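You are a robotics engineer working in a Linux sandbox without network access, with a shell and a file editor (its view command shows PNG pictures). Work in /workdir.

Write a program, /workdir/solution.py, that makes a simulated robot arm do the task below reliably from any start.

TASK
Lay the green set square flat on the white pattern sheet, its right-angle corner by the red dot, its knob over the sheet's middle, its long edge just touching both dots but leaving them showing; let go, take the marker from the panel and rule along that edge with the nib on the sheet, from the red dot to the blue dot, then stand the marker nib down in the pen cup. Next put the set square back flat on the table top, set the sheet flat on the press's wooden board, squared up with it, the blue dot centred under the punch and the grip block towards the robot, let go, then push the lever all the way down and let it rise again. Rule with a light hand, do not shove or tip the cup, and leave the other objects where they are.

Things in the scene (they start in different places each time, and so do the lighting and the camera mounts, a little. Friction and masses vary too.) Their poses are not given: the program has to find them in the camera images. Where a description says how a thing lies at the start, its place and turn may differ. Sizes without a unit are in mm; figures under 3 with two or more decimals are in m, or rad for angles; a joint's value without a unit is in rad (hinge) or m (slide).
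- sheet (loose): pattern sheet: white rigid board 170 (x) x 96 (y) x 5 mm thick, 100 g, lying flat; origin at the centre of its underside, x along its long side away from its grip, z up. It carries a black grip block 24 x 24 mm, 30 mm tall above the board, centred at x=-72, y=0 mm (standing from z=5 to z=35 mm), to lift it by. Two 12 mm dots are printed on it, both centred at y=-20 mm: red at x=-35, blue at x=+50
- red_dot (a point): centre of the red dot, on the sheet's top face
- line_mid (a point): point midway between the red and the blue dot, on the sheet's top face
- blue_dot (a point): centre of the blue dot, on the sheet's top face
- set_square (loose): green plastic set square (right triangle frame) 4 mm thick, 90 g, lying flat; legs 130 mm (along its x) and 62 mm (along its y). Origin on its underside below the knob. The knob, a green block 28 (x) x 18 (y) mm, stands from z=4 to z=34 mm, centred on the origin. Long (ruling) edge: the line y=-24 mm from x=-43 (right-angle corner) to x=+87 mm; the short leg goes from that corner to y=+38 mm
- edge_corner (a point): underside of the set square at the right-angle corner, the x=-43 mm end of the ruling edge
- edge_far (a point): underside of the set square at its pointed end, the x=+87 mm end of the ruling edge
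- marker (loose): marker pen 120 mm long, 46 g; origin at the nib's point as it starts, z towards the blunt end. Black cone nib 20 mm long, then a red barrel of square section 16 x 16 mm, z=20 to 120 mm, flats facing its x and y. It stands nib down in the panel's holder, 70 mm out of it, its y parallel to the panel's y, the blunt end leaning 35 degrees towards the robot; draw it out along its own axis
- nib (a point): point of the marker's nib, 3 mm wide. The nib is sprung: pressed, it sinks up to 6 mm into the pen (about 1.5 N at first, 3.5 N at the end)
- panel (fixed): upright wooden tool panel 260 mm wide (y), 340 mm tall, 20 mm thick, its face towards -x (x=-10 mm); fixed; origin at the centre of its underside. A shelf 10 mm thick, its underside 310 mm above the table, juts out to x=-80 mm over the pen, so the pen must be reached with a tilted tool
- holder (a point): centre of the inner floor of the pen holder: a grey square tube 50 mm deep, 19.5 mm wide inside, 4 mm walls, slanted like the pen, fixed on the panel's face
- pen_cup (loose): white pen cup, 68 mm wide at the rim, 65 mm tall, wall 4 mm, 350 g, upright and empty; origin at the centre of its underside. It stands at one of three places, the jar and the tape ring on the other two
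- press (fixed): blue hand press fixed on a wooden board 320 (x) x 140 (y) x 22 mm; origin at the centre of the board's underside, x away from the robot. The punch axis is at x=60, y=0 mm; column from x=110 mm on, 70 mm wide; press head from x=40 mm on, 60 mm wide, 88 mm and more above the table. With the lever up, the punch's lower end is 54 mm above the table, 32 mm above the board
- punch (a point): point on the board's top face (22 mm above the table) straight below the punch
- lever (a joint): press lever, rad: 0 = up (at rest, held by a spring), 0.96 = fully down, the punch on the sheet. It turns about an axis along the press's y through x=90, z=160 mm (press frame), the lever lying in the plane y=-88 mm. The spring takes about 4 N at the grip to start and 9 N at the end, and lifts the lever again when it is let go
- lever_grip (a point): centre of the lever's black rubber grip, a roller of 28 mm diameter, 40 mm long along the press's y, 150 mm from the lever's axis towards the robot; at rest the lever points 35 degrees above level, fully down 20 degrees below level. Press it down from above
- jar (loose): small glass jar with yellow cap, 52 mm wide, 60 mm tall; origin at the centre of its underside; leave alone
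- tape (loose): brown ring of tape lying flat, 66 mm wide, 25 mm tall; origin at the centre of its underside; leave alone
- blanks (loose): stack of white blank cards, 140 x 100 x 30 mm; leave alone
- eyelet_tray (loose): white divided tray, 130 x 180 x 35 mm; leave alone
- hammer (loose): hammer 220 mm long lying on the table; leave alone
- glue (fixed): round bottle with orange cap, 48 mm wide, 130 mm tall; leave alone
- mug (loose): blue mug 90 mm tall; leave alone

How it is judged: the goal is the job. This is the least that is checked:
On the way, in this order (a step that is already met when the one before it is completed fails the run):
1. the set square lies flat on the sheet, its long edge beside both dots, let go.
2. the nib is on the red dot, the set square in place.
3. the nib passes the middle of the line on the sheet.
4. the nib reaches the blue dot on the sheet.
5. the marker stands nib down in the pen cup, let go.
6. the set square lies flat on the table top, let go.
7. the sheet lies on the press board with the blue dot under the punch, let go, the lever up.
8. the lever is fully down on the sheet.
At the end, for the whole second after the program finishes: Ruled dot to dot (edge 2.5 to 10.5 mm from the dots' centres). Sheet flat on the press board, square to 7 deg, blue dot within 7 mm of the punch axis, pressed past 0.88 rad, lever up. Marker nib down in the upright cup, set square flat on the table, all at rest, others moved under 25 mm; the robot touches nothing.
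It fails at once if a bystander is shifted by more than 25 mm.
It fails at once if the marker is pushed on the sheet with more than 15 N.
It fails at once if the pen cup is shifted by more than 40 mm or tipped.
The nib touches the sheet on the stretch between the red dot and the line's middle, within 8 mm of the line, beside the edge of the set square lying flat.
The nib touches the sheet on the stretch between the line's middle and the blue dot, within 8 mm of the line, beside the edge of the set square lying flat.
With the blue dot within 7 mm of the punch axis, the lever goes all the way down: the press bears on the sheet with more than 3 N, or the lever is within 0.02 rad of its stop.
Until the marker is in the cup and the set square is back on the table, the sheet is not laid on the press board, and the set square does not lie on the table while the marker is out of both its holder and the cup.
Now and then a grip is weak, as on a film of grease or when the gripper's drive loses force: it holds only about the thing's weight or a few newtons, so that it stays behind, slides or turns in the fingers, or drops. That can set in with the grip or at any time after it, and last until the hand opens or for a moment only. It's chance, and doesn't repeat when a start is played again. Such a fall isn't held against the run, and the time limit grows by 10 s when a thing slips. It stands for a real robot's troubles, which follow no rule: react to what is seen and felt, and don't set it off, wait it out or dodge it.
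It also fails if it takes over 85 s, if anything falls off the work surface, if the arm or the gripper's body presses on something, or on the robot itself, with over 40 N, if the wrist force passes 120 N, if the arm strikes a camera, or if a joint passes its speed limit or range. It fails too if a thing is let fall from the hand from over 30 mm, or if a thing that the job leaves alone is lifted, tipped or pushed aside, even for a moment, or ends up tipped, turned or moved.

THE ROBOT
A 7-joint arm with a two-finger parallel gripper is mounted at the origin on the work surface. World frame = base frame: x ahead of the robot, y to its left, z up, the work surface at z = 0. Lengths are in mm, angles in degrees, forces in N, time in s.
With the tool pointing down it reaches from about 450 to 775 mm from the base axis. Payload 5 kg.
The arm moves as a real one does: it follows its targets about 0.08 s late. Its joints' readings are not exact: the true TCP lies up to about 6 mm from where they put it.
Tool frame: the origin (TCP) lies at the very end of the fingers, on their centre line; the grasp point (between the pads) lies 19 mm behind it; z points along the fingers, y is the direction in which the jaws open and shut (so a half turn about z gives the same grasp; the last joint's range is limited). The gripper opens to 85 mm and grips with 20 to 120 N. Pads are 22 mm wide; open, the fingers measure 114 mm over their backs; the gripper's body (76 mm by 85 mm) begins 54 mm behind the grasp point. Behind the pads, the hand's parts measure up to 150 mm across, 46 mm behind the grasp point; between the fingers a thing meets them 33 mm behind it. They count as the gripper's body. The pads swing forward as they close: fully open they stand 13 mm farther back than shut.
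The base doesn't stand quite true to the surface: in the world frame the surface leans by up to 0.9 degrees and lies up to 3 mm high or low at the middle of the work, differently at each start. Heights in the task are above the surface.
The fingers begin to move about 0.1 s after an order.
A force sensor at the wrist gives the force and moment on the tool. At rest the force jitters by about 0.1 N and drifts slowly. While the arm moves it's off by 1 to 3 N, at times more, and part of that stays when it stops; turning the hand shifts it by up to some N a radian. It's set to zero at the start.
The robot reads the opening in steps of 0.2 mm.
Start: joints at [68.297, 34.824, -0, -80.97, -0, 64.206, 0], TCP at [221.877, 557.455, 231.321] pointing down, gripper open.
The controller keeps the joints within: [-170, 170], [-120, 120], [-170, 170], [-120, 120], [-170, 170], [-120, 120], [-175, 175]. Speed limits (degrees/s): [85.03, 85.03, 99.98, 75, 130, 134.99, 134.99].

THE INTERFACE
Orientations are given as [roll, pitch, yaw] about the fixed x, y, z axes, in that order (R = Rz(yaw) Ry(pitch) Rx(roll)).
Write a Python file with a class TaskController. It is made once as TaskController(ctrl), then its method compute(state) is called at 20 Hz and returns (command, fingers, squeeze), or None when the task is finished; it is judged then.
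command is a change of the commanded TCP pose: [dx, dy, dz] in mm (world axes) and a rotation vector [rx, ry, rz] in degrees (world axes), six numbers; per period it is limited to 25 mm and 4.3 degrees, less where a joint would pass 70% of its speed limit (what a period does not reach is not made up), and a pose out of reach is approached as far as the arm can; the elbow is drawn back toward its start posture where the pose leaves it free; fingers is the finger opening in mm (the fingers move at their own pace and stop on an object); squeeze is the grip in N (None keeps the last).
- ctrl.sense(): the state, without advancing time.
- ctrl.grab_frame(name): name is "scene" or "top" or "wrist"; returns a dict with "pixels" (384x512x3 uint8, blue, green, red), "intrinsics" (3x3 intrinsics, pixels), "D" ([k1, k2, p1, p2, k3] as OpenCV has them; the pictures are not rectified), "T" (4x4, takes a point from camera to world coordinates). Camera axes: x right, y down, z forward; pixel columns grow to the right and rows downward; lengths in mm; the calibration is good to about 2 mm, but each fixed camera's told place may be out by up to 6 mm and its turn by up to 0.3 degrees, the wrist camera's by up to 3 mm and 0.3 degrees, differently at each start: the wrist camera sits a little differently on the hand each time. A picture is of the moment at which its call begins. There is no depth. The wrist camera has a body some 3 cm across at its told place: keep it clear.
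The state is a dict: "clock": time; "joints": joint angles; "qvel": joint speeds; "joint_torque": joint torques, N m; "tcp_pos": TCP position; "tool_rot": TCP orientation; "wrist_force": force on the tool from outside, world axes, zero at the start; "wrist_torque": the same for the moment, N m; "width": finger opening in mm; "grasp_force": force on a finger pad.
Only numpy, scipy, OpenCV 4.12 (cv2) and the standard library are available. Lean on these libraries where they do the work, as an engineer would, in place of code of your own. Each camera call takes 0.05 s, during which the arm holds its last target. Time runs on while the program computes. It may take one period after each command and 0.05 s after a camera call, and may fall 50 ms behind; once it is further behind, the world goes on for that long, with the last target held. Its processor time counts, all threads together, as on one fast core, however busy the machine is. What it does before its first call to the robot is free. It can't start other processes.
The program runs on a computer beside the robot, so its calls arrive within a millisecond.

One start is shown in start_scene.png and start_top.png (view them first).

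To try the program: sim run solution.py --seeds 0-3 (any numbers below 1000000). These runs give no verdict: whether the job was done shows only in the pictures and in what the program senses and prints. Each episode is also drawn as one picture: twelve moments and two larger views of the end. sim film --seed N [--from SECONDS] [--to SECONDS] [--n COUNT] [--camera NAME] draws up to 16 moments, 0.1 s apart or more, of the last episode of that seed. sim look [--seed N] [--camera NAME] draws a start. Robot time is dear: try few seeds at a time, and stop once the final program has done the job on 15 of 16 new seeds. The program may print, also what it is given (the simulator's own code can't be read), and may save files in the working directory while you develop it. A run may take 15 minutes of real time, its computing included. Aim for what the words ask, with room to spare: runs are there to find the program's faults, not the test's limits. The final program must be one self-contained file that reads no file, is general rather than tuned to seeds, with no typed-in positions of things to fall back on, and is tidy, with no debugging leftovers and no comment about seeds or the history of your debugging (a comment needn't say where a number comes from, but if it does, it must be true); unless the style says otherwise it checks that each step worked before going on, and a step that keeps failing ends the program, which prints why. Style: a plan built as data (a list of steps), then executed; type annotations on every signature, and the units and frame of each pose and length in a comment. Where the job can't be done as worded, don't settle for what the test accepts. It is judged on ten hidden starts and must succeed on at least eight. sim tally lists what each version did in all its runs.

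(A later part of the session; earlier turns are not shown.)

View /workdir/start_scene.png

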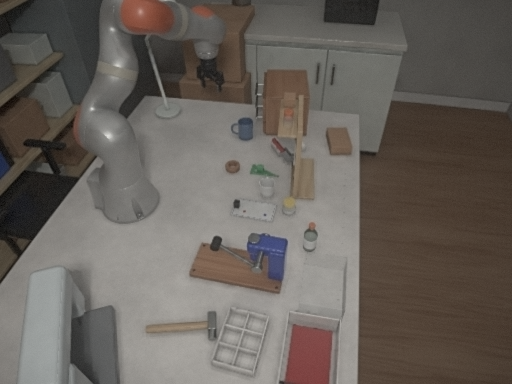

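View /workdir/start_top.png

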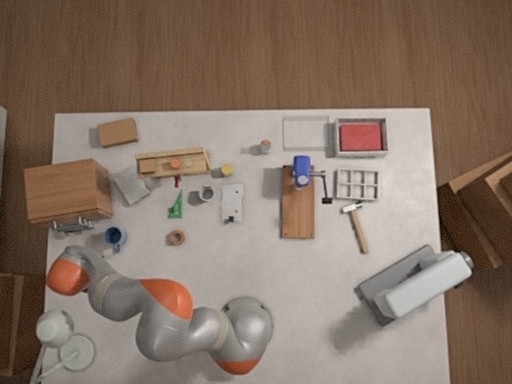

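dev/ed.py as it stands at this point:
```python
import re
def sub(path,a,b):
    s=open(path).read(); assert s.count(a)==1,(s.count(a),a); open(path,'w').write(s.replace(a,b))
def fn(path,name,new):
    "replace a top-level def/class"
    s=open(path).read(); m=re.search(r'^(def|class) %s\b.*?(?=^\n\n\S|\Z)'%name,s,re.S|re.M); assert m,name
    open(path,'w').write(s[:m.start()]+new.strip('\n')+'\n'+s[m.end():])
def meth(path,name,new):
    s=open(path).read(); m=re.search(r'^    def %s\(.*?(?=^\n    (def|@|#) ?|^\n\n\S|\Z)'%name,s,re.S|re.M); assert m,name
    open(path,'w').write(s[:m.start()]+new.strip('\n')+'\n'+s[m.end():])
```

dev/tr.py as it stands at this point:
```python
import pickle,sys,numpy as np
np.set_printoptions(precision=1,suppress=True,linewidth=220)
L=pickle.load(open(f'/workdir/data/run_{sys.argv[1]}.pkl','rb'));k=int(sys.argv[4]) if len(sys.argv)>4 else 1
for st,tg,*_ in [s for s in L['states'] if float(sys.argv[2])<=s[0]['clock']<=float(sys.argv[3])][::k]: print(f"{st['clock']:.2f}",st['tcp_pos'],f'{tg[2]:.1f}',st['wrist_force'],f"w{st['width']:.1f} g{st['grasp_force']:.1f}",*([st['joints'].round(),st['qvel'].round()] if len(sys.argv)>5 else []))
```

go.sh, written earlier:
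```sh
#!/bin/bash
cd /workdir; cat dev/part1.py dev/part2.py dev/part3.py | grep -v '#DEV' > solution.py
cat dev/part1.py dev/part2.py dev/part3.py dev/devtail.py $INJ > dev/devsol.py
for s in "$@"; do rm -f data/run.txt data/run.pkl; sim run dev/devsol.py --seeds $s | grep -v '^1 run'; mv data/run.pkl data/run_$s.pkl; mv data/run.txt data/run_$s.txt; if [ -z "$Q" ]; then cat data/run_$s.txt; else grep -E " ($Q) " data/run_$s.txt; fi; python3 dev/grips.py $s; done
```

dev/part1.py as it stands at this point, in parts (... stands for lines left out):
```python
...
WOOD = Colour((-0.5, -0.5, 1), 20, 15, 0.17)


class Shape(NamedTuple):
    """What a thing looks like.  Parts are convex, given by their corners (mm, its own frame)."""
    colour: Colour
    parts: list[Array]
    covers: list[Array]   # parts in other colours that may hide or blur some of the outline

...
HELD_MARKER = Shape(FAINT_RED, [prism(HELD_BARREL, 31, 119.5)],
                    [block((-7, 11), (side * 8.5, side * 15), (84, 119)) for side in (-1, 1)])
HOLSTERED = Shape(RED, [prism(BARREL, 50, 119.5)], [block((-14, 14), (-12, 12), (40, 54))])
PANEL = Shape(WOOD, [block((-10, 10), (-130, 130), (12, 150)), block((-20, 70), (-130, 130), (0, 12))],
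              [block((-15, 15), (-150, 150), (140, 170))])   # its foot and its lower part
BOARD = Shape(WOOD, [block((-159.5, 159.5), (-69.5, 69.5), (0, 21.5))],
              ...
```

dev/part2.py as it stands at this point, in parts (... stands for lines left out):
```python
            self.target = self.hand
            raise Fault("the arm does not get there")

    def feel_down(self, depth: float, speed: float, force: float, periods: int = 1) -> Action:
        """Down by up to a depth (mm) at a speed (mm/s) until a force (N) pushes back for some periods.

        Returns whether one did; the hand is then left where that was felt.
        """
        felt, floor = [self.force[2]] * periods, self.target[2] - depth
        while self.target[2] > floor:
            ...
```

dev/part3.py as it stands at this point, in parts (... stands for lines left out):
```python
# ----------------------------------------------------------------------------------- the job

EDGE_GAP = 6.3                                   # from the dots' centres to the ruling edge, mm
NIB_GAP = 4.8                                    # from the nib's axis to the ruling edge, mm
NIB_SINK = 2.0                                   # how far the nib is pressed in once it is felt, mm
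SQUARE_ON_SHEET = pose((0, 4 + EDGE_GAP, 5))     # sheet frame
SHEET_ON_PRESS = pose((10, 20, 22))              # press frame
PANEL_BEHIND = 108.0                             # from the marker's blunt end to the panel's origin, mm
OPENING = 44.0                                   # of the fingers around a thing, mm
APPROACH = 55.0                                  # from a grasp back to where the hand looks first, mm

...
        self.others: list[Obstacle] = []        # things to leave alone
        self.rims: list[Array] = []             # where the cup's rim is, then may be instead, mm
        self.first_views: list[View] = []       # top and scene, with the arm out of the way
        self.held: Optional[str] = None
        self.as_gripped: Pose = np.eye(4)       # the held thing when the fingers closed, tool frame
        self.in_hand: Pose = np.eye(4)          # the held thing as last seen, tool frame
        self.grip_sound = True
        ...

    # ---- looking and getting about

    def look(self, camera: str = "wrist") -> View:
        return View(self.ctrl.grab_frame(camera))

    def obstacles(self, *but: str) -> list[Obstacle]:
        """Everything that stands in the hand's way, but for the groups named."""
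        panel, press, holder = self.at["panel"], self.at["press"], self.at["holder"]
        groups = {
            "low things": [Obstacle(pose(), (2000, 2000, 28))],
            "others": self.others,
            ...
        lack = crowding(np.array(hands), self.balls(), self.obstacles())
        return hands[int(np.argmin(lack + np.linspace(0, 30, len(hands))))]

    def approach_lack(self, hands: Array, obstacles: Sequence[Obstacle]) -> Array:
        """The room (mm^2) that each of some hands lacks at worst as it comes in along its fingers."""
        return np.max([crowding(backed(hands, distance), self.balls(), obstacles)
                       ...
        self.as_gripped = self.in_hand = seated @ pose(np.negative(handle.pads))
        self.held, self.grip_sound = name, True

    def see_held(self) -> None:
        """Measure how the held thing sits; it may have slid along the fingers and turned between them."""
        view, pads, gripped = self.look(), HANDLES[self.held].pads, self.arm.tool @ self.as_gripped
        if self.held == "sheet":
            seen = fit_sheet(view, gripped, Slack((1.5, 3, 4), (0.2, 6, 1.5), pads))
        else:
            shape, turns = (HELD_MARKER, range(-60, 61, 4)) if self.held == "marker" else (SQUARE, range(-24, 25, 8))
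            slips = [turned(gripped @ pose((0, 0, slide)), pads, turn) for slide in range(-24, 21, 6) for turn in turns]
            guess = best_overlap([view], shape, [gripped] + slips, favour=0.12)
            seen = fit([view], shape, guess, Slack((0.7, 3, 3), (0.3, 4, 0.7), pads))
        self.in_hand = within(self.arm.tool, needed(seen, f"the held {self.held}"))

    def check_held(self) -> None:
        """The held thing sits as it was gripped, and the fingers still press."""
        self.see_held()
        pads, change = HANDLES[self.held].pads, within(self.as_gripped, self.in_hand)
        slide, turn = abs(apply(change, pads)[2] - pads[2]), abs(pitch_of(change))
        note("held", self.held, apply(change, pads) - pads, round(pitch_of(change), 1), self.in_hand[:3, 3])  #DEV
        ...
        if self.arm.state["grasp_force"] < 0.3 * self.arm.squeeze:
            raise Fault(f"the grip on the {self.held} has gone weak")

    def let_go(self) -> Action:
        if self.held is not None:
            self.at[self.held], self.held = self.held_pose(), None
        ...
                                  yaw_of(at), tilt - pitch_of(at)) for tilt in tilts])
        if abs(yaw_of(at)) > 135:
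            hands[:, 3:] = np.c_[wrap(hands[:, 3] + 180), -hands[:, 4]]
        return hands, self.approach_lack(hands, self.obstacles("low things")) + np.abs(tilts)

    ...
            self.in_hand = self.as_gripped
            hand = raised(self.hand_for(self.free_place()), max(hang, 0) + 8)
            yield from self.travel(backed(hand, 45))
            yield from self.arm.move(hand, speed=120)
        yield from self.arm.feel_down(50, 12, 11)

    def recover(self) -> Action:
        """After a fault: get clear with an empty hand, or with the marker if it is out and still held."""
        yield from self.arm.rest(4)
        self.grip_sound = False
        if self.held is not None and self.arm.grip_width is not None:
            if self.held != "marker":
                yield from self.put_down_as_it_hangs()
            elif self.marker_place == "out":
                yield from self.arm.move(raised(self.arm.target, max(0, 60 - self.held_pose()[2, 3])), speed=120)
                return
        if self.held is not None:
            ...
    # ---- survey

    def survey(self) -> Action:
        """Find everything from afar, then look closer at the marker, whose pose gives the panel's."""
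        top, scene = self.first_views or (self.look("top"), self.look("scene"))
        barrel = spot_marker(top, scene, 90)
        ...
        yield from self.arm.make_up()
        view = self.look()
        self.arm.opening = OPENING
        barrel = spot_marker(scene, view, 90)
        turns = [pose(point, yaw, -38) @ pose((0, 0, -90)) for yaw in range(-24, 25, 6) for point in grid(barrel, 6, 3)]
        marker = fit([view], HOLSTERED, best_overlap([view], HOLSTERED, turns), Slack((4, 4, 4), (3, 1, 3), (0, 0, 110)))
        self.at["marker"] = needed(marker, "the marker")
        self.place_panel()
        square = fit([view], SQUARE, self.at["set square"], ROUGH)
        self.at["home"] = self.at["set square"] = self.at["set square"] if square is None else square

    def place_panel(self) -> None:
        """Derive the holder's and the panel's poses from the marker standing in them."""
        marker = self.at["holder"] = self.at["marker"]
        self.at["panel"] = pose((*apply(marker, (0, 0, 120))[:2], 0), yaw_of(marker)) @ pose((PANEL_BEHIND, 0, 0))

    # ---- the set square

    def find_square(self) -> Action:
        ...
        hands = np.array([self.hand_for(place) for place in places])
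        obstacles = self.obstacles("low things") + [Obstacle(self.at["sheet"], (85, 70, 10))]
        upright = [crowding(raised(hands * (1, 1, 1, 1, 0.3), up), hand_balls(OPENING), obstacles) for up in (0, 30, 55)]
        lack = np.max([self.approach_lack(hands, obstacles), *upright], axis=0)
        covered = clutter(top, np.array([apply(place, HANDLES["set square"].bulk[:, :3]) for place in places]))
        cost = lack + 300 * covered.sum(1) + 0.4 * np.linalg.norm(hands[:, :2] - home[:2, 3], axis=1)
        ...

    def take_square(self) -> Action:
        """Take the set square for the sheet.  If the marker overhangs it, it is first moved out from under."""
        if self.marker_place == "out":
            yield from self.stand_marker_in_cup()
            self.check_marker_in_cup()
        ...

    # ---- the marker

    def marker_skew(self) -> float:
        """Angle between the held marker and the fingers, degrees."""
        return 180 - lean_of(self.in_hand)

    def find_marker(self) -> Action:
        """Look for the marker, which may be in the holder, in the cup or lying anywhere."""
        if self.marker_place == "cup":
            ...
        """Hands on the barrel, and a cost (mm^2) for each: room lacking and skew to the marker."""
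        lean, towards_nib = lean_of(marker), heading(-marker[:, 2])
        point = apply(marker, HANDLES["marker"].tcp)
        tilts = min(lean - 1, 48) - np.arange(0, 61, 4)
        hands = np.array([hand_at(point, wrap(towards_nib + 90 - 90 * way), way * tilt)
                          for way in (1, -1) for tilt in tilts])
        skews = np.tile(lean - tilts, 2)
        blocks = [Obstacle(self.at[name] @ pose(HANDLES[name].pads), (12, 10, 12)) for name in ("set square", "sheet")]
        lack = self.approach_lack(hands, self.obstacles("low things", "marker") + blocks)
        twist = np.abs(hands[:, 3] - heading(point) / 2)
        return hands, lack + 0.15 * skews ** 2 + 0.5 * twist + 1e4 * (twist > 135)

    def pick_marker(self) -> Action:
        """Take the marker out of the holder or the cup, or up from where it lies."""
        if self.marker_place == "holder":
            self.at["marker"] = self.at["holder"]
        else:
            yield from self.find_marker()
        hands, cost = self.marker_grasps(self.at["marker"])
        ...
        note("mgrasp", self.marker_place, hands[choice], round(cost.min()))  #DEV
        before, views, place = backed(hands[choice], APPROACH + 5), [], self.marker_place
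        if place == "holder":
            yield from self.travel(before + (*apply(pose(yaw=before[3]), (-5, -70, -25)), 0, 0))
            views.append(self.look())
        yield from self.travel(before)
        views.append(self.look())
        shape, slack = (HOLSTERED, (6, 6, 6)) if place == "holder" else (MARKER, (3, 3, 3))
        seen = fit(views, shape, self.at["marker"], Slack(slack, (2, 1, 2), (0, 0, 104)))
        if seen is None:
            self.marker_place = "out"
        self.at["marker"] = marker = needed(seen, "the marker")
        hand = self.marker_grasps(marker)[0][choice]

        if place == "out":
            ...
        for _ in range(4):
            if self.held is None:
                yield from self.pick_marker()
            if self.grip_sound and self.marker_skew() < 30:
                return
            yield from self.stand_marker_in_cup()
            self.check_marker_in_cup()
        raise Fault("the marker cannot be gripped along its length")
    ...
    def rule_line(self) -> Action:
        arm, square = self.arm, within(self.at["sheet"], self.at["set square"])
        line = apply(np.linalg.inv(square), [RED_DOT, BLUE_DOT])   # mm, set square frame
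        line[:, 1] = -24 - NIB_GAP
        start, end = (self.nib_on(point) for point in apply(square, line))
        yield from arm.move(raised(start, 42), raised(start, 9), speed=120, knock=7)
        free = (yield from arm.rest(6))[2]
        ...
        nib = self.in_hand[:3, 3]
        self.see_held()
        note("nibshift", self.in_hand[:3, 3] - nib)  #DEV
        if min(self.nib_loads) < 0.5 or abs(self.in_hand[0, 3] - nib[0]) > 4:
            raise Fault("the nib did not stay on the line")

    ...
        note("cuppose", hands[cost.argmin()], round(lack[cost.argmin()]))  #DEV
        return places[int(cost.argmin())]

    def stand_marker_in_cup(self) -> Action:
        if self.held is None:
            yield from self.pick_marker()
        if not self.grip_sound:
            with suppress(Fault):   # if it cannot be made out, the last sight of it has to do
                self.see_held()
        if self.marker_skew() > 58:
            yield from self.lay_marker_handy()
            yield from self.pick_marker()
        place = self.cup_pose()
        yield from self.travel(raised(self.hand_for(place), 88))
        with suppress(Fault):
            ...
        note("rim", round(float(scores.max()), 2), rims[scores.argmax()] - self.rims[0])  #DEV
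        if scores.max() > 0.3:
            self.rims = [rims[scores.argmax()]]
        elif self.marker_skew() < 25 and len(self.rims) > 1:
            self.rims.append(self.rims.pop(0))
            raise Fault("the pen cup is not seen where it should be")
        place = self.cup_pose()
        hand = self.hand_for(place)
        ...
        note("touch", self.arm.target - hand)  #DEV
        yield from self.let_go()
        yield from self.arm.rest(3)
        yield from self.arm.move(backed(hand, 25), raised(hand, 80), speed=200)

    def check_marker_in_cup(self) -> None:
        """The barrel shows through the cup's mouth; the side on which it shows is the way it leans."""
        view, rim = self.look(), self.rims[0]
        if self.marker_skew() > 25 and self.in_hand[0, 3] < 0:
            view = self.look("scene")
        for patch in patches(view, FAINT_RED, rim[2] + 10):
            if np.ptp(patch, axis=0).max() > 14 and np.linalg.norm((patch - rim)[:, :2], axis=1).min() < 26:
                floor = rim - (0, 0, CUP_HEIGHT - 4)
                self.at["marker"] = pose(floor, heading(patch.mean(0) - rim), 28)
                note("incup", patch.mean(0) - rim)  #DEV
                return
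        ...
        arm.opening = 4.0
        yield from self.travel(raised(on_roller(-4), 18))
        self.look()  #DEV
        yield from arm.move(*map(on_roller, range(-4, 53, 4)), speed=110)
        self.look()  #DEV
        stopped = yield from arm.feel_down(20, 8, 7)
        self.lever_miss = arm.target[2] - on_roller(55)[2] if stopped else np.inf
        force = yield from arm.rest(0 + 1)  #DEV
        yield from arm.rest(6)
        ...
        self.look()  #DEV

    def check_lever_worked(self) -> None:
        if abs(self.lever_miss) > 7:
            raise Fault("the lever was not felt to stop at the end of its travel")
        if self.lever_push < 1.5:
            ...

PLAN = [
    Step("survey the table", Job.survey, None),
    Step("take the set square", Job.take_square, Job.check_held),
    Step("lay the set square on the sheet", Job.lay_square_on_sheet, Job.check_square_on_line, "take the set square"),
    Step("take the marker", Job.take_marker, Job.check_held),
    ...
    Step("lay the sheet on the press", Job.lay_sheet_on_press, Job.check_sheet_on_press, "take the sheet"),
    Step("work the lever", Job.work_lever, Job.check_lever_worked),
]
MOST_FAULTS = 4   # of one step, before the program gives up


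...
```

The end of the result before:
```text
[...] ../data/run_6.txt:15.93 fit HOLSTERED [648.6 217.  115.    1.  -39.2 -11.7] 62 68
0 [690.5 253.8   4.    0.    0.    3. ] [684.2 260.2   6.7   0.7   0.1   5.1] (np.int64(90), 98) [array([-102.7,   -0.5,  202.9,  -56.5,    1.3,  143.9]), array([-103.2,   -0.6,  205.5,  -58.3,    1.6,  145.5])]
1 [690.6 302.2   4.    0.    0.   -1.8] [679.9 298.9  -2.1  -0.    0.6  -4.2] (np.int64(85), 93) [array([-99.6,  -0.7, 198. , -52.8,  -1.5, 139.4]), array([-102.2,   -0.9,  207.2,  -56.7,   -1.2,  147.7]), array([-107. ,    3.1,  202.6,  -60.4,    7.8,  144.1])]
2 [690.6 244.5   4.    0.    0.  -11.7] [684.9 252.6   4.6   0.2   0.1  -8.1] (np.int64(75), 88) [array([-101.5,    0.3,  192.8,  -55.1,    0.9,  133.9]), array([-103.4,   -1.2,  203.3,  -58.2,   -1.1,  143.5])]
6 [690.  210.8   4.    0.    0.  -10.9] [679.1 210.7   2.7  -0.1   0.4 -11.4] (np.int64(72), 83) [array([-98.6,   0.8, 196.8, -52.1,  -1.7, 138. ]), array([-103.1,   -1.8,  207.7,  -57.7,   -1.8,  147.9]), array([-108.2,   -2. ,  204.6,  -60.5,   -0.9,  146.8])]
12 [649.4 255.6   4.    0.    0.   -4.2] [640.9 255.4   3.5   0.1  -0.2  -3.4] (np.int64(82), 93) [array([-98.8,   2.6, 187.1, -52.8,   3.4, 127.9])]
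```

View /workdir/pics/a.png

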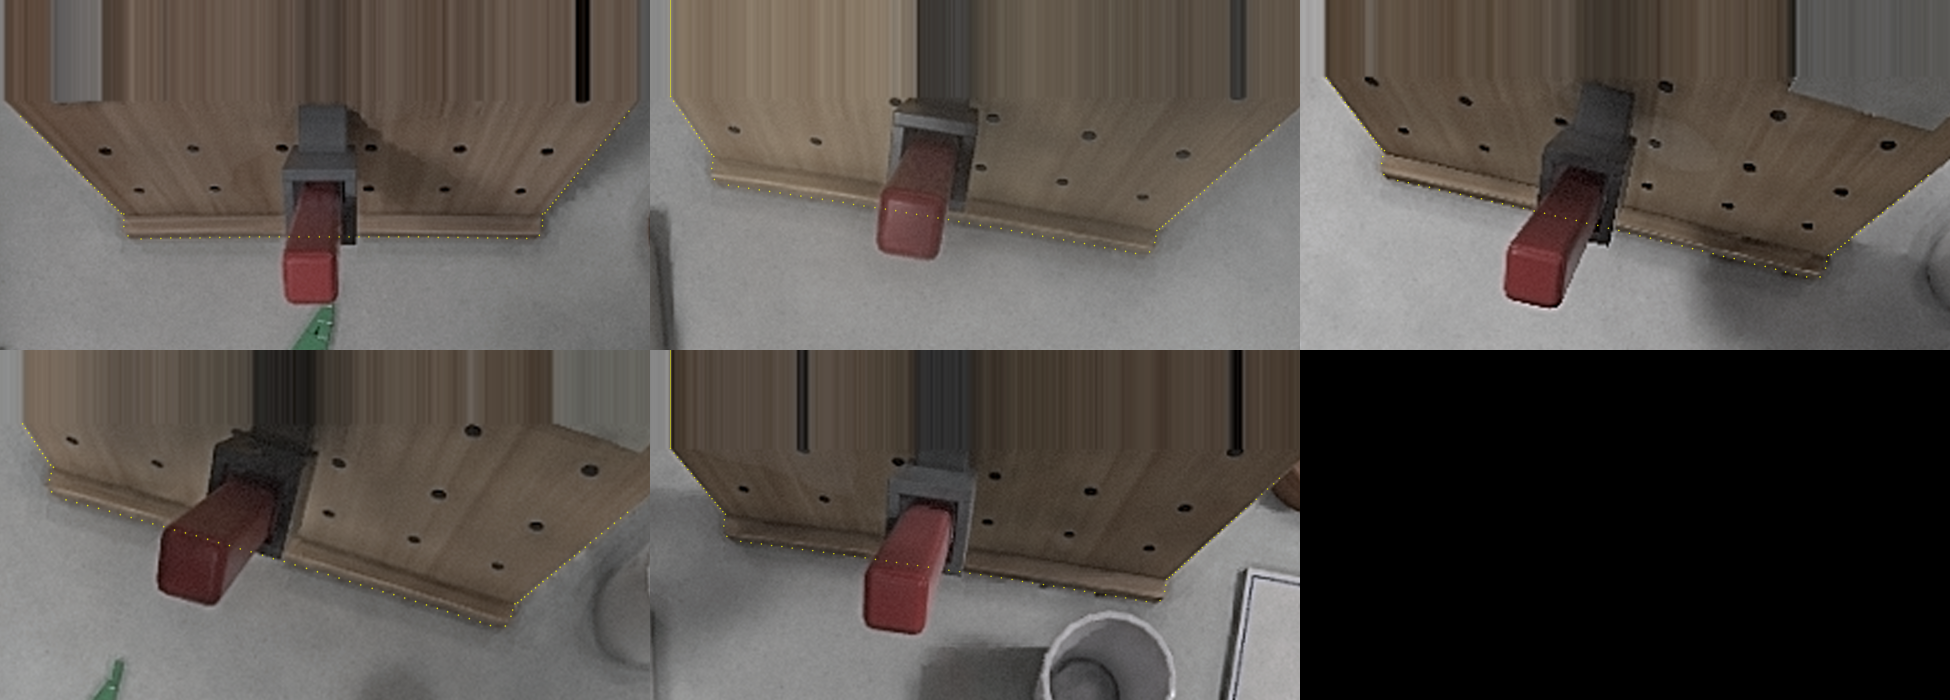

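```bash
cd /workdir/dev; python3 - <<'E'
from ed import *
p='part1.py'
sub(p,"PANEL = Shape(WOOD,","PANEL = Shape(PALE_WOOD,")
sub(p,"\n\n\nclass Shape","\nPALE_WOOD = Colour((-1, 0.5, 0.5), 31, 14, 0.15)\n\n\nclass Shape")
p='part2.py'
meth(p,'feel_down','''
    def feel(self, end: Hand, speed: float, force: float, periods: int = 1, free: Optional[float] = None) -> Action:
        """Towards an end at a speed (mm/s) until a force (N) pushes up for some periods.

        The force counts from a free reading (N), or else from the last moments' readings.
        Returns whether it was felt; the hand is then left where that was.
        """
        felt = [self.force[2]] * periods
        count = int(np.linalg.norm((end - self.target)[:3]) / (speed * PERIOD)) + 2
        for hand in np.linspace(self.target, end, count)[1:]:
            yield from self.step(hand)
            felt.append(self.force[2])
            push = np.array(felt[-periods:]) - (np.median(felt[-periods - 14:-periods]) if free is None else free)
            if push.min() > force or push[-1] > force + 4:
                if free is None:
                    yield from self.step(raised(self.target, self.hand[2] - self.target[2]))
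                return True
        return False
''' + '''
    def feel_down(self, depth: float, speed: float, force: float, periods: int = 1) -> Action:
        """Feel straight down by up to a depth, mm."""
        return (yield from self.feel(raised(self.target, -depth), speed, force, periods))
''')
p='part3.py'
sub(p,"PANEL_BEHIND = 108.0                             # from the marker's blunt end to the panel's origin, mm","MARKER_ON_PANEL = pose((-33, 0, 108), 0, -36)    # standing in the holder, panel frame")
sub(p,"NIB_GAP = 4.8 ","NIB_GAP = 5.0 ")
sub(p,"        self.held: Optional[str] = None\n","        self.camera_shift = 0.0                 # of the wrist camera from its told place, mm, tool y\n        self.held: Optional[str] = None\n")
meth(p,'look','''
    def look(self, camera: str = "wrist") -> View:
        view = View(self.ctrl.grab_frame(camera))
        if camera == "wrist":
            view.camera = pose(self.camera_shift * self.arm.tool[:3, 1]) @ view.camera
        return view
''')
sub(p,'''panel, press, holder = self.at["panel"], self.at["press"], self.at["holder"]''','''panel, press = self.at["panel"], self.at["press"]
        holder = panel @ MARKER_ON_PANEL''')
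meth(p,'see_held','''
    def see_held(self) -> None:
        """Measure how the held thing sits; it may have slid along the fingers and turned between them."""
        def search(shape: Shape, turns: range, slack: Slack) -> Optional[Pose]:
            slips = [turned(gripped @ pose((0, 0, slide)), pads, turn) for slide in range(-24, 21, 6) for turn in turns]
            return fit([view], shape, best_overlap([view], shape, [gripped] + slips, favour=0.15), slack)

        view, pads, gripped = self.look(), HANDLES[self.held].pads, self.arm.tool @ self.as_gripped
        if self.held == "sheet":
            seen = fit_sheet(view, gripped, Slack((1.5, 3, 4), (0.2, 6, 1.5), pads))
        elif self.held == "marker":
            seen = search(HELD_MARKER, range(-60, 61, 4), Slack((0.7, 0.1, 3), (0.05, 2, 0.2), pads))
        else:
            seen = search(SQUARE, range(-24, 25, 8), Slack((0.7, 3, 3), (0.3, 2, 0.7), pads))
        self.in_hand = within(self.arm.tool, needed(seen, f"the held {self.held}"))
''')
sub(p,"    def let_go(",'''    def centre_camera(self) -> None:
        """Correct the wrist camera's place by the held set square, which the jaws have centred."""
        self.check_held()
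        off_centre = apply(self.in_hand, HANDLES["set square"].pads)[1]
        self.camera_shift -= off_centre
        self.in_hand = pose((0, -off_centre, 0)) @ self.in_hand

    def let_go(''')
sub(p,'Job.take_square, Job.check_held','Job.take_square, Job.centre_camera')
sub(p,'''            yield from self.arm.move(hand, speed=120)
        yield from self.arm.feel_down(50, 12, 11)''','''            yield from self.arm.move(hand, speed=120)
        else:
            grip = apply(self.held_pose(), (GRIP_X, 0, 0))
            over_board = within(self.at["press"], self.held_pose())[1, 3] < 125
            floor = self.at["press"][2, 3] + 22 if over_board else self.at["sheet"][2, 3]
            if (yield from self.arm.feel_down(max(grip[2] - floor - 7, 0), 20, 14)):
                return
        yield from self.arm.feel_down(45, 8, 9)''')
s=open(p).read(); a=s.index("        barrel = spot_marker(scene, view, 90)"); b=s.index("        square = fit([view], SQUARE, self.at[\"set square\"], ROUGH)")
s=s[:a]+'''        behind = pose((-apply(MARKER_ON_PANEL, (0, 0, 90))[0], 0, 0))
        panels = [pose(point, yaw) @ behind for yaw in range(-24, 25, 4) for point in grid((*barrel[:2], 0), 16, 8)]
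        panel = fit([view], PANEL, best_overlap([view], PANEL, panels), Slack((10, 10, 4), (0.5, 0.5, 5)))
        self.at["panel"] = level(needed(panel, "the panel"))
        self.at["marker"] = self.at["panel"] @ MARKER_ON_PANEL
'''+s[b:]
a=s.index("    def place_panel"); b=s.index("    # ---- the set square"); s=s[:a]+s[b:]
s=s.replace("then look closer at the marker, whose pose gives the panel's.","then look closer at the panel and the set square.")
open(p,'w').write(s)
sub(p,"tilts = min(lean - 1, 48)","tilts = min(lean, 48)")
sub(p,'''self.obstacles("low things", "marker") + blocks)
        twist = np.abs(hands[:, 3] - heading(point) / 2)
        return hands, lack + 0.15 * skews ** 2 + 0.5 * twist + 1e4 * (twist > 135)''','''self.obstacles("low things", "marker", *(["cup"] if lean < 50 else [])) + blocks)
        twist = np.abs(hands[:, 3] - heading(point) / 2)
        return hands, lack + 0.15 * skews ** 2 + 0.5 * twist + 1e4 * (twist > 135)''')
sub(p,"skews = np.tile(lean - tilts, 2)","skews = np.r_[lean - tilts, 1.4 * (lean - tilts)]   # the second way the nib points out of the camera's sight")
sub(p,'''        if self.marker_place == "holder":
            self.at["marker"] = self.at["holder"]
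        else:''','''        if self.marker_place == "holder":
            self.at["marker"] = self.at["panel"] @ MARKER_ON_PANEL
        else:''')
sub(p,'''            yield from self.travel(before + (*apply(pose(yaw=before[3]), (-5, -70, -25)), 0, 0))
''','''            yield from self.travel(self.roomiest([before + (*apply(pose(yaw=before[3]), (0, -65, up)), 0, -less)
                                                  for less in range(0, 21, 4) for up in (-20, 0)]))
''')
sub(p,'''        shape, slack = (HOLSTERED, (6, 6, 6)) if place == "holder" else (MARKER, (3, 3, 3))
        seen = fit(views, shape, self.at["marker"], Slack(slack, (2, 1, 2), (0, 0, 104)))
        if seen is None:
            self.marker_place = "out"
        self.at["marker"] = marker = needed(seen, "the marker")
''','''        self.see_marker(views)
        marker = self.at["marker"]
''')
sub(p,"    def pick_marker(",'''    def see_marker(self, views: Sequence[View]) -> None:
        """Measure the marker just before it is gripped."""
        pads = HANDLES["marker"].pads
        if self.marker_place != "holder":
            seen = fit(views, MARKER, self.at["marker"], Slack((2, 2, 2), (1, 1, 1), pads))
            self.at["marker"] = needed(seen, "the marker")
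            return
        self.marker_place = "out"
        seen = needed(fit(views, HOLSTERED, self.at["marker"], Slack((4, 4, 4), (0.1, 1, 0.1), pads)), "the marker")
        self.marker_place = "holder"
        # Once handled it may lean sideways; the jaws are to bring it back to where it first stood.
        aside = within(self.at.setdefault("untouched marker", seen), seen)[1, 3]
        self.at["marker"] = seen @ pose((0, -aside, 0))

    def pick_marker(''')
sub(p,'''            if self.grip_sound and self.marker_skew() < 30:
                return
            yield from self.stand_marker_in_cup()''','''            if self.grip_sound and -15 < self.marker_skew() < 30:
                return
            yield from self.stand_marker_in_cup(for_good=False)''')
sub(p,'''        if self.marker_place == "out":
            yield from self.stand_marker_in_cup()''','''        if self.marker_place == "out":
            yield from self.stand_marker_in_cup(for_good=False)''')
meth(p,'marker_skew','''
    def marker_skew(self) -> float:
        """Angle from the fingers to the held marker, degrees; positive with the nib towards the camera."""
        return heading(-self.in_hand[[2, 0], 2])
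''')
sub(p,"if self.marker_skew() > 58:","if abs(self.marker_skew()) > 58:")
sub(p,"elif self.marker_skew() < 25 and","elif abs(self.marker_skew()) < 15 and")
sub(p,"def stand_marker_in_cup(self) -> Action:\n",'def stand_marker_in_cup(self, for_good: bool = True) -> Action:\n        """Stand the marker in the cup from wherever it is, for good or to be gripped anew."""\n')
s=open(p).read().replace("self.cup_pose()","self.cup_pose(for_good)");open(p,'w').write(s)
meth(p,'cup_pose','''
    def cup_pose(self, for_good: bool) -> Pose:
        """The marker on the cup's floor, leaning so that it settles where it suits the later grasps."""
        floor = self.rims[0] - (0, 0, CUP_HEIGHT - 6)
        options = [(yaw, lean) for yaw in range(-120, 121, 20) for lean in (-10, 10)]
        hands = np.array([self.hand_for(pose(floor, *option)) for option in options])
        obstacles = self.obstacles("cup", "low things")
        lack = np.max([crowding(raised(hands, up), self.balls(), obstacles) for up in (0, 30, 60, 90)], axis=0)
        settled = [pose(floor, yaw) @ pose((-2 * lean, 0, 0), 0, 3.4 * lean) for yaw, lean in options]
        sheet = level(self.at["sheet"])
        later = np.array([hand_at(apply(sheet, (x, y, z)), yaw_of(sheet)) for x, y in ((0, 10), (GRIP_X, 0)) for z in (15, 45)])
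        cost = lack + np.abs(hands[:, 3:]).sum(1) + [
            crowding(later, hand_balls(OPENING), [leaning_marker(marker)]).sum() if for_good
            else 3 * self.marker_grasps(marker)[1].min() for marker in settled]
        note("cuppose", hands[cost.argmin()], round(lack[cost.argmin()]), round(cost.min()))  #DEV
        return pose(floor, *options[int(cost.argmin())])
''')
sub(p,'''        place = self.cup_pose(for_good)
        hand = self.hand_for(place)
''','''        place[:2, 3] = self.rims[0][:2]
        hand = self.hand_for(place)
''')
sub(p,'''raised(hand, 80), speed=200)
''','''raised(hand, 80), speed=200)
        if abs(hand[4]) > 20:
            yield from self.travel(self.viewpoint(pose(self.rims[0]), (-35, 20, 95)))
''')
sub(p,'''        if self.marker_skew() > 25 and self.in_hand[0, 3] < 0:
            view = self.look("scene")
''','')
sub(p,'''                floor = rim - (0, 0, CUP_HEIGHT - 4)
                self.at["marker"] = pose(floor, heading(patch.mean(0) - rim), 28)''','''                floor = pose(rim - (0, 0, CUP_HEIGHT - 6), heading(patch.mean(0) - rim))
                self.at["marker"] = floor @ pose((-20, 0, 0), 0, 34)''')
meth(p,'approach_lack','''
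    def approach_lack(self, hands: Array, obstacles: Sequence[Obstacle], laden: bool = False) -> Array:
        """The room (mm^2) that each of some hands lacks at worst as it comes in along its fingers."""
        balls = self.balls() if laden else hand_balls(OPENING)
        stages = np.concatenate([backed(hands, distance) for distance in np.linspace(0, APPROACH, 4)])
        return crowding(stages, balls, obstacles).reshape(4, -1).max(0)
''')
sub(p,"np.max([self.approach_lack(hands, obstacles), *upright]","np.max([self.approach_lack(hands, obstacles, laden=True), *upright]")
sub(p,"        line[:, 1] = -24 - NIB_GAP\n","        line[:, 0] += (-1.5, 1.5)\n        line[:, 1] = -24 - NIB_GAP\n")
sub(p,"nib[0]) > 4:","nib[0]) > 7:")
sub(p,'''        yield from arm.move(*map(on_roller, range(-4, 53, 4)), speed=110)
        self.look()  #DEV
        stopped = yield from arm.feel_down(20, 8, 7)
''','''        free = arm.force[2]
        yield from arm.move(*map(on_roller, range(-4, 53, 4)), speed=110)
        self.look()  #DEV
        stopped = yield from arm.feel(on_roller(61), 9, LEVER_FORCE, free=free)
''')
sub(p,"OPENING = 44.0","LEVER_FORCE = 18.0                               # on the roller at its stop, twice the spring's, N\nOPENING = 44.0")
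sub(p,"abs(self.lever_miss) > 7","not -12 < self.lever_miss < 6")
sub(p,"MOST_FAULTS = 4","MOST_FAULTS = 6")
E
export Q='FAULT|tilt|gaps|nib|nibshift|sink|lever|punch|route|makeup|rim|place|cuppose|mgrasp'; ./go.sh 1 12 34; python3 tr.py 12 0 99 | tail -90 | head -45
```

```text
seed 1: ran (64.53 s, 0.23 s of it while the program computed)
  peaks (forces smoothed over 0.04 s; joint_speed as a share of its limit): {'wrist_N': 50.74, 'joint_speed': 0.57}
  printed:
    42.9 s, lay the sheet on the press: the blue dot lies 4.5 mm off the punch, the sheet -0.2 degrees askew
    47.3 s, lay the sheet on the press: the hand ran into something
    50.8 s, take the sheet: the sheet is not seen where it should be
    53.6 s, take the sheet: the sheet is not seen where it should be
    56.0 s, take the sheet: the sheet is not seen where it should be
    58.3 s, take the sheet: the sheet is not seen where it should be
    60.7 s, take the sheet: the sheet is not seen where it should be
    63.2 s, take the sheet: the sheet is not seen where it should be
    Giving up: 'take the sheet' failed 6 times.
seed 1 drawn, picture: /workdir/pics/film_54_1.png
1.62 tilt [480.5 273.8  19.6  22.5   4. ] [4.3 4.  4.3 8.3] True
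8.32 gaps [6.7 6.8] [-0.7 10.7  5.5]
8.32 mgrasp holder [595.6 305.2 176.5  -4.3  36. ] 16
15.07 gaps [6.8 6.6] [-0.7 10.7  5.2]
17.52 sink -3.5
21.72 nib [2.6 2.4 2.2 2.4] 3.2
22.17 nibshift [-1.3 -0.  -0.6]
22.17 cuppose [451.2 155.   90.4   0.   -7.5] 0 8
23.17 rim 0.84 [  7.5 -12.    0. ]
26.12 tilt [524.3  24.6  19.9  -6.2   0. ] [0. 0. 0. 0.] True
28.82 place [480.7 273.8  21.4  -0.2   0.2] [0.  0.3]
35.08 tilt [452.6  21.3  15.2  -6.    1.8] [2.  2.1 0.  4.1] True
42.88 punch [60.7  4.4 32.5] -0.2
42.88 FAULT the blue dot lies 4.5 mm off the punch, the sheet -0.2 degrees askew
43.58 tilt [ 530.  -227.2   37.2    3.3    2. ] [3.2 2.1 3.  5.4] True
47.33 FAULT the hand ran into something
50.77 FAULT the sheet is not seen where it should be
53.62 FAULT the sheet is not seen where it should be
55.98 FAULT the sheet is not seen where it should be
58.33 FAULT the sheet is not seen where it should be
60.73 FAULT the sheet is not seen where it should be
63.17 FAULT the sheet is not seen where it should be
grips: 3.7-7.1s F49..51 w16.9..16.9 | 11.9-25.0s F60..60 w15.1..15.1 | 28.2-32.1s F49..51 w16.9..16.9 | 37.4-41.5s F69..74 w22.7..22.7 | 45.4-47.9s F69..76 w22.7..22.7
seed 12: ran (70.18 s, 0.28 s of it while the program computed)
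  peaks (forces smoothed over 0.04 s; joint_speed as a share of its limit): {'wrist_N': 30.46, 'joint_speed': 0.6}
  printed:
    13.2 s, take the marker: the marker has slid 9 mm and turned 1 degrees in the fingers
    39.5 s, put the set square back: nothing was felt under the set square
    Done.
seed 12 drawn, picture: /workdir/pics/film_55_12.png
1.69 tilt [450.  270.9  20.5   0.4   8. ] [ 8.6  8.2  8.6 16.8] True
4.29 route [[442.0, 270.0, 71.0, 0.0, 8.0], [442.0, 270.0, 102.0, 0.0, 8.0], [491.0, 80.0, 102.0, -6.0, 7.0], [531.0, 80.0, 102.0, -6.0, 7.0]] 47
8.54 gaps [7.5 7. ] [-0.  11.3  5.1]
8.54 mgrasp holder [556.4 260.3 182.2  -3.4  36. ] 15
13.19 FAULT the marker has slid 9 mm and turned 1 degrees in the fingers
14.14 mgrasp holder [556.4 260.3 182.2  -3.4  36. ] 15
20.14 gaps [7.3 7.3] [-0.1 11.3  5.1]
22.64 sink -3.9
26.84 nib [2.5 2.5 2.9 2.6] 3.8
27.29 nibshift [-3. -0. -1.]
27.29 cuppose [541.  165.   90.2   0.   11.6] 938 950
27.29 route [[606.0, 10.0, 148.0, -3.0, -0.0], [516.0, 10.0, 248.0, -3.0, -0.0], [501.0, 165.0, 248.0, 0.0, 12.0], [541.0, 165.0, 178.0, 0.0, 12.0]] 984
28.79 rim 0.63 [-3.  3.  0.]
28.79 route [[541.0, 165.0, 178.0, 0.0, 12.0], [541.0, 165.0, 178.0, 0.0, 12.0], [538.0, 168.0, 178.0, 0.0, 10.0], [538.0, 168.0, 176.0, 0.0, 10.0]] 1064
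31.69 tilt [556.6  40.8  24.1  -2.6   6.1] [6.4 0.  6.4 6.4] True
31.69 route [[538.0, 168.0, 172.0, 0.0, 10.0], [498.0, 168.0, 242.0, 0.0, 10.0], [511.0, 41.0, 242.0, -3.0, 6.0], [551.0, 41.0, 79.0, -3.0, 6.0]] 1540
34.99 place [429.7 271.   20.4  -0.1   6. ] [0.  7.7]
39.51 FAULT nothing was felt under the set square
39.71 place [429.8 270.8  20.3   0.    6. ] [0.  7.6]
39.71 route [[430.0, 271.0, 8.0, 0.0, 6.0], [430.0, 271.0, 73.0, 0.0, 6.0], [425.0, 271.0, 73.0, 0.0, 6.0], [425.0, 271.0, 73.0, 0.0, 6.0]] 2321
46.88 tilt [428.5 268.1  15.1   0.6   0. ] [0. 0. 0. 0.] True
49.23 place [428.6 271.1  19.1  -0.2  -0.7] [0.  8.1]
53.98 tilt [483.6  32.7  18.   -2.5   2.2] [2.  3.1 0.  5.1] True
61.58 punch [60.3  0.1 28. ] 0.0
68.83 lever -1.6 [-14.3   3.1  25.6] 9.8
grips: 3.7-7.3s F49..50 w16.9..16.9 | 12.1-13.4s F1..60 w15.1..16.0 | 16.8-30.5s F60..60 w15.0..15.0 | 34.4-44.1s F15..49 w16.9..17.9 | 48.6-51.5s F49..49 w16.9..16.9 | 56.2-60.2s F69..71 w22.5..22.5
seed 34: ran (68.53 s, 0.13 s of it while the program computed)
  peaks (forces smoothed over 0.04 s; joint_speed as a share of its limit): {'wrist_N': 30.31, 'joint_speed': 0.59}
  printed:
    35.6 s, lift the set square off: it slipped out of the fingers
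    Done.
seed 34 drawn, picture: /workdir/pics/film_56_34.png
1.73 tilt [552.5 301.7  23.1  -4.3  28.1] [    28.3 165521.9     28.3   1338.2] False
4.47 place [492.7 342.   23.3   0.   28. ] [ 9.6 83.2]
7.83 tilt [488.6 342.   13.    0.    0. ] [0. 0. 0. 0.] True
14.82 gaps [6.1 6.4] [-0.2 10.3  5.3]
14.82 mgrasp holder [603.  268.  177.1   5.   36. ] 10
21.32 gaps [6.2 6.5] [-0.6 10.4  5.2]
23.93 sink -4.9
28.12 nib [2.6 2.3 2.2 2.3] 3.1
28.57 nibshift [-0.1 -0.  -0.8]
28.57 cuppose [421.  265.   90.5   0.   -8.5] 0 5878
29.77 rim 0.71 [-3. 15.  0.]
32.92 tilt [472.5  28.   17.7  10.8   0. ] [0. 0. 0. 0.] True
35.62 FAULT it slipped out of the fingers
38.52 tilt [470.9  28.8  17.8  10.7   0. ] [0. 0. 0. 0.] True
40.88 place [509.2 322.   20.7  -4.3   0.1] [ 2.6 31.5]
47.18 tilt [403.7   4.6  13.   10.5  -3. ] [  3.  190.1   3.  193.1] False
53.88 tilt [ 445.5 -197.8   34.3    2.     2. ] [2.  2.9 0.  4.9] True
60.03 punch [58.9 -0.8 27.3] -0.7
67.18 lever -0.8 [-13.9   1.9  24.7] 9.1
grips: 3.9-7.0s F50..51 w16.7..16.7 | 10.0-13.6s F49..50 w17.0..17.0 | 18.2-31.7s F60..60 w15.1..15.1 | 35.3-35.6s F0..49 w9.8..17.7 | 40.3-44.4s F49..50 w16.9..16.9 | 49.4-53.1s F69..72 w22.7..22.7 | 55.5-58.7s F10..69 w22.5..24.1
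64.33 [ 465.2 -284.6  175.4] 168.2 [-5.4 -1.1  5.8] w4.0 g3.0
64.38 [ 465.5 -284.6  169.9] 162.8 [-4.   0.1  6. ] w4.0 g3.0
64.43 [ 465.9 -284.6  164.5] 157.4 [-5.6 -0.4  5.9] w4.0 g3.0
64.48 [ 466.6 -284.6  159.1] 152.0 [-6.1 -0.1  5.3] w4.0 g2.9
64.53 [ 467.4 -284.7  153.7] 146.7 [-4.9  0.8  6. ] w4.0 g2.9
64.58 [ 468.4 -284.8  148.5] 142.4 [-5.5  0.2  4.3] w4.0 g2.9
64.63 [ 469.3 -284.8  144.1] 139.2 [-6.3  0.8  4.7] w4.0 g2.9
64.68 [ 470.1 -284.9  140.5] 137.1 [-4.8  0.5  6.1] w4.0 g2.8
64.73 [ 470.7 -285.   138. ] 136.1 [-5.6 -0.1  5.2] w4.0 g2.8
64.78 [ 471.1 -285.   136.6] 136.1 [-5.8 -0.4  4.7] w4.0 g2.7
64.83 [ 471.2 -285.   136.2] 136.1 [-5.8  0.3  5.7] w4.0 g2.7
64.93 [ 471.3 -285.   136.1] 135.7 [-6.2  0.6  6.3] w4.0 g2.7
64.98 [ 471.4 -285.   135.8] 135.3 [-6.4  0.7  5.5] w4.0 g2.7
65.03 [ 471.6 -285.   135.4] 134.8 [-6.4  0.5  5.5] w4.0 g2.7
65.08 [ 471.7 -285.   135. ] 134.4 [-6.2  0.7  5.5] w4.0 g2.8
65.13 [ 471.9 -285.   134.6] 134.0 [-6.1  0.9  5.5] w4.0 g2.8
65.18 [ 472.1 -285.   134.2] 133.6 [-6.2  0.6  5.4] w4.0 g2.8
65.23 [ 472.3 -285.   133.8] 133.2 [-5.8  0.9  5.3] w4.0 g2.8
65.28 [ 472.4 -285.1  133.4] 132.8 [-5.8  1.2  5.4] w4.0 g2.8
65.33 [ 472.5 -285.1  132.9] 132.4 [-6.1  1.3  5.3] w4.0 g2.8
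65.38 [ 472.7 -285.1  132.5] 131.9 [-5.8  0.9  5.4] w4.0 g2.8
65.43 [ 472.9 -285.1  132.1] 131.5 [-5.8  0.5  5.6] w4.0 g2.8
65.48 [ 473.  -285.1  131.7] 131.1 [-6.2  0.2  5.7] w4.0 g2.8
65.53 [ 473.2 -285.2  131.3] 130.7 [-6.1  0.8  5.6] w4.0 g2.8
65.58 [ 473.3 -285.2  130.9] 130.3 [-5.5  0.8  5.4] w4.0 g2.8
65.63 [ 473.5 -285.2  130.5] 129.9 [-5.4  1.1  5.6] w4.0 g2.8
65.68 [ 473.7 -285.2  130.1] 129.5 [-6.1  0.8  5.7] w4.0 g2.8
65.73 [ 473.8 -285.2  129.6] 129.1 [-5.6  1.3  6. ] w4.0 g2.8
65.78 [ 474.  -285.2  129.2] 128.6 [-6.1  1.1  6.2] w4.0 g2.9
65.83 [ 474.1 -285.2  128.8] 128.2 [-7.   1.1  6.8] w4.0 g3.4
65.88 [ 474.2 -285.2  128.4] 127.8 [-7.8  1.   8.1] w4.0 g3.8
65.93 [ 474.3 -285.3  128. ] 127.4 [-9.9  1.6 14.5] w4.0 g7.0
65.98 [ 474.4 -285.3  127.7] 127.0 [-12.5   2.4  21. ] w4.0 g10.1
66.03 [ 474.5 -285.3  127.5] 127.0 [-14.3   3.1  25.6] w4.0 g12.6
66.08 [ 474.5 -285.3  127.4] 127.0 [-15.    3.5  26.9] w4.0 g13.2
66.13 [ 474.5 -285.3  127.4] 127.0 [-15.2   3.4  26.9] w4.0 g13.2
66.18 [ 474.5 -285.4  127.4] 127.0 [-15.4   3.   26.7] w4.0 g13.1
66.23 [ 474.5 -285.4  127.5] 127.0 [-15.5   2.8  26.8] w4.0 g13.1
66.28 [ 474.5 -285.4  127.4] 127.0 [-15.6   2.9  26.6] w4.0 g13.1
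66.33 [ 474.5 -285.4  127.4] 127.0 [-15.6   2.8  26.6] w4.0 g13.1
66.38 [ 474.4 -285.4  127.6] 128.3 [-14.    1.9  22.6] w4.0 g11.3
66.43 [ 474.1 -285.3  128.5] 130.9 [-7.5 -0.4  5.2] w4.0 g3.5
66.48 [ 473.5 -285.2  130.5] 134.9 [-5.3 -1.1  3. ] w4.0 g2.7
66.53 [ 472.5 -285.1  134. ] 140.2 [-2.9 -1.2  4.3] w4.0 g2.8
66.58 [ 471.3 -285.1  139. ] 146.9 [ 0.5 -0.   4.8] w4.0 g3.0
```

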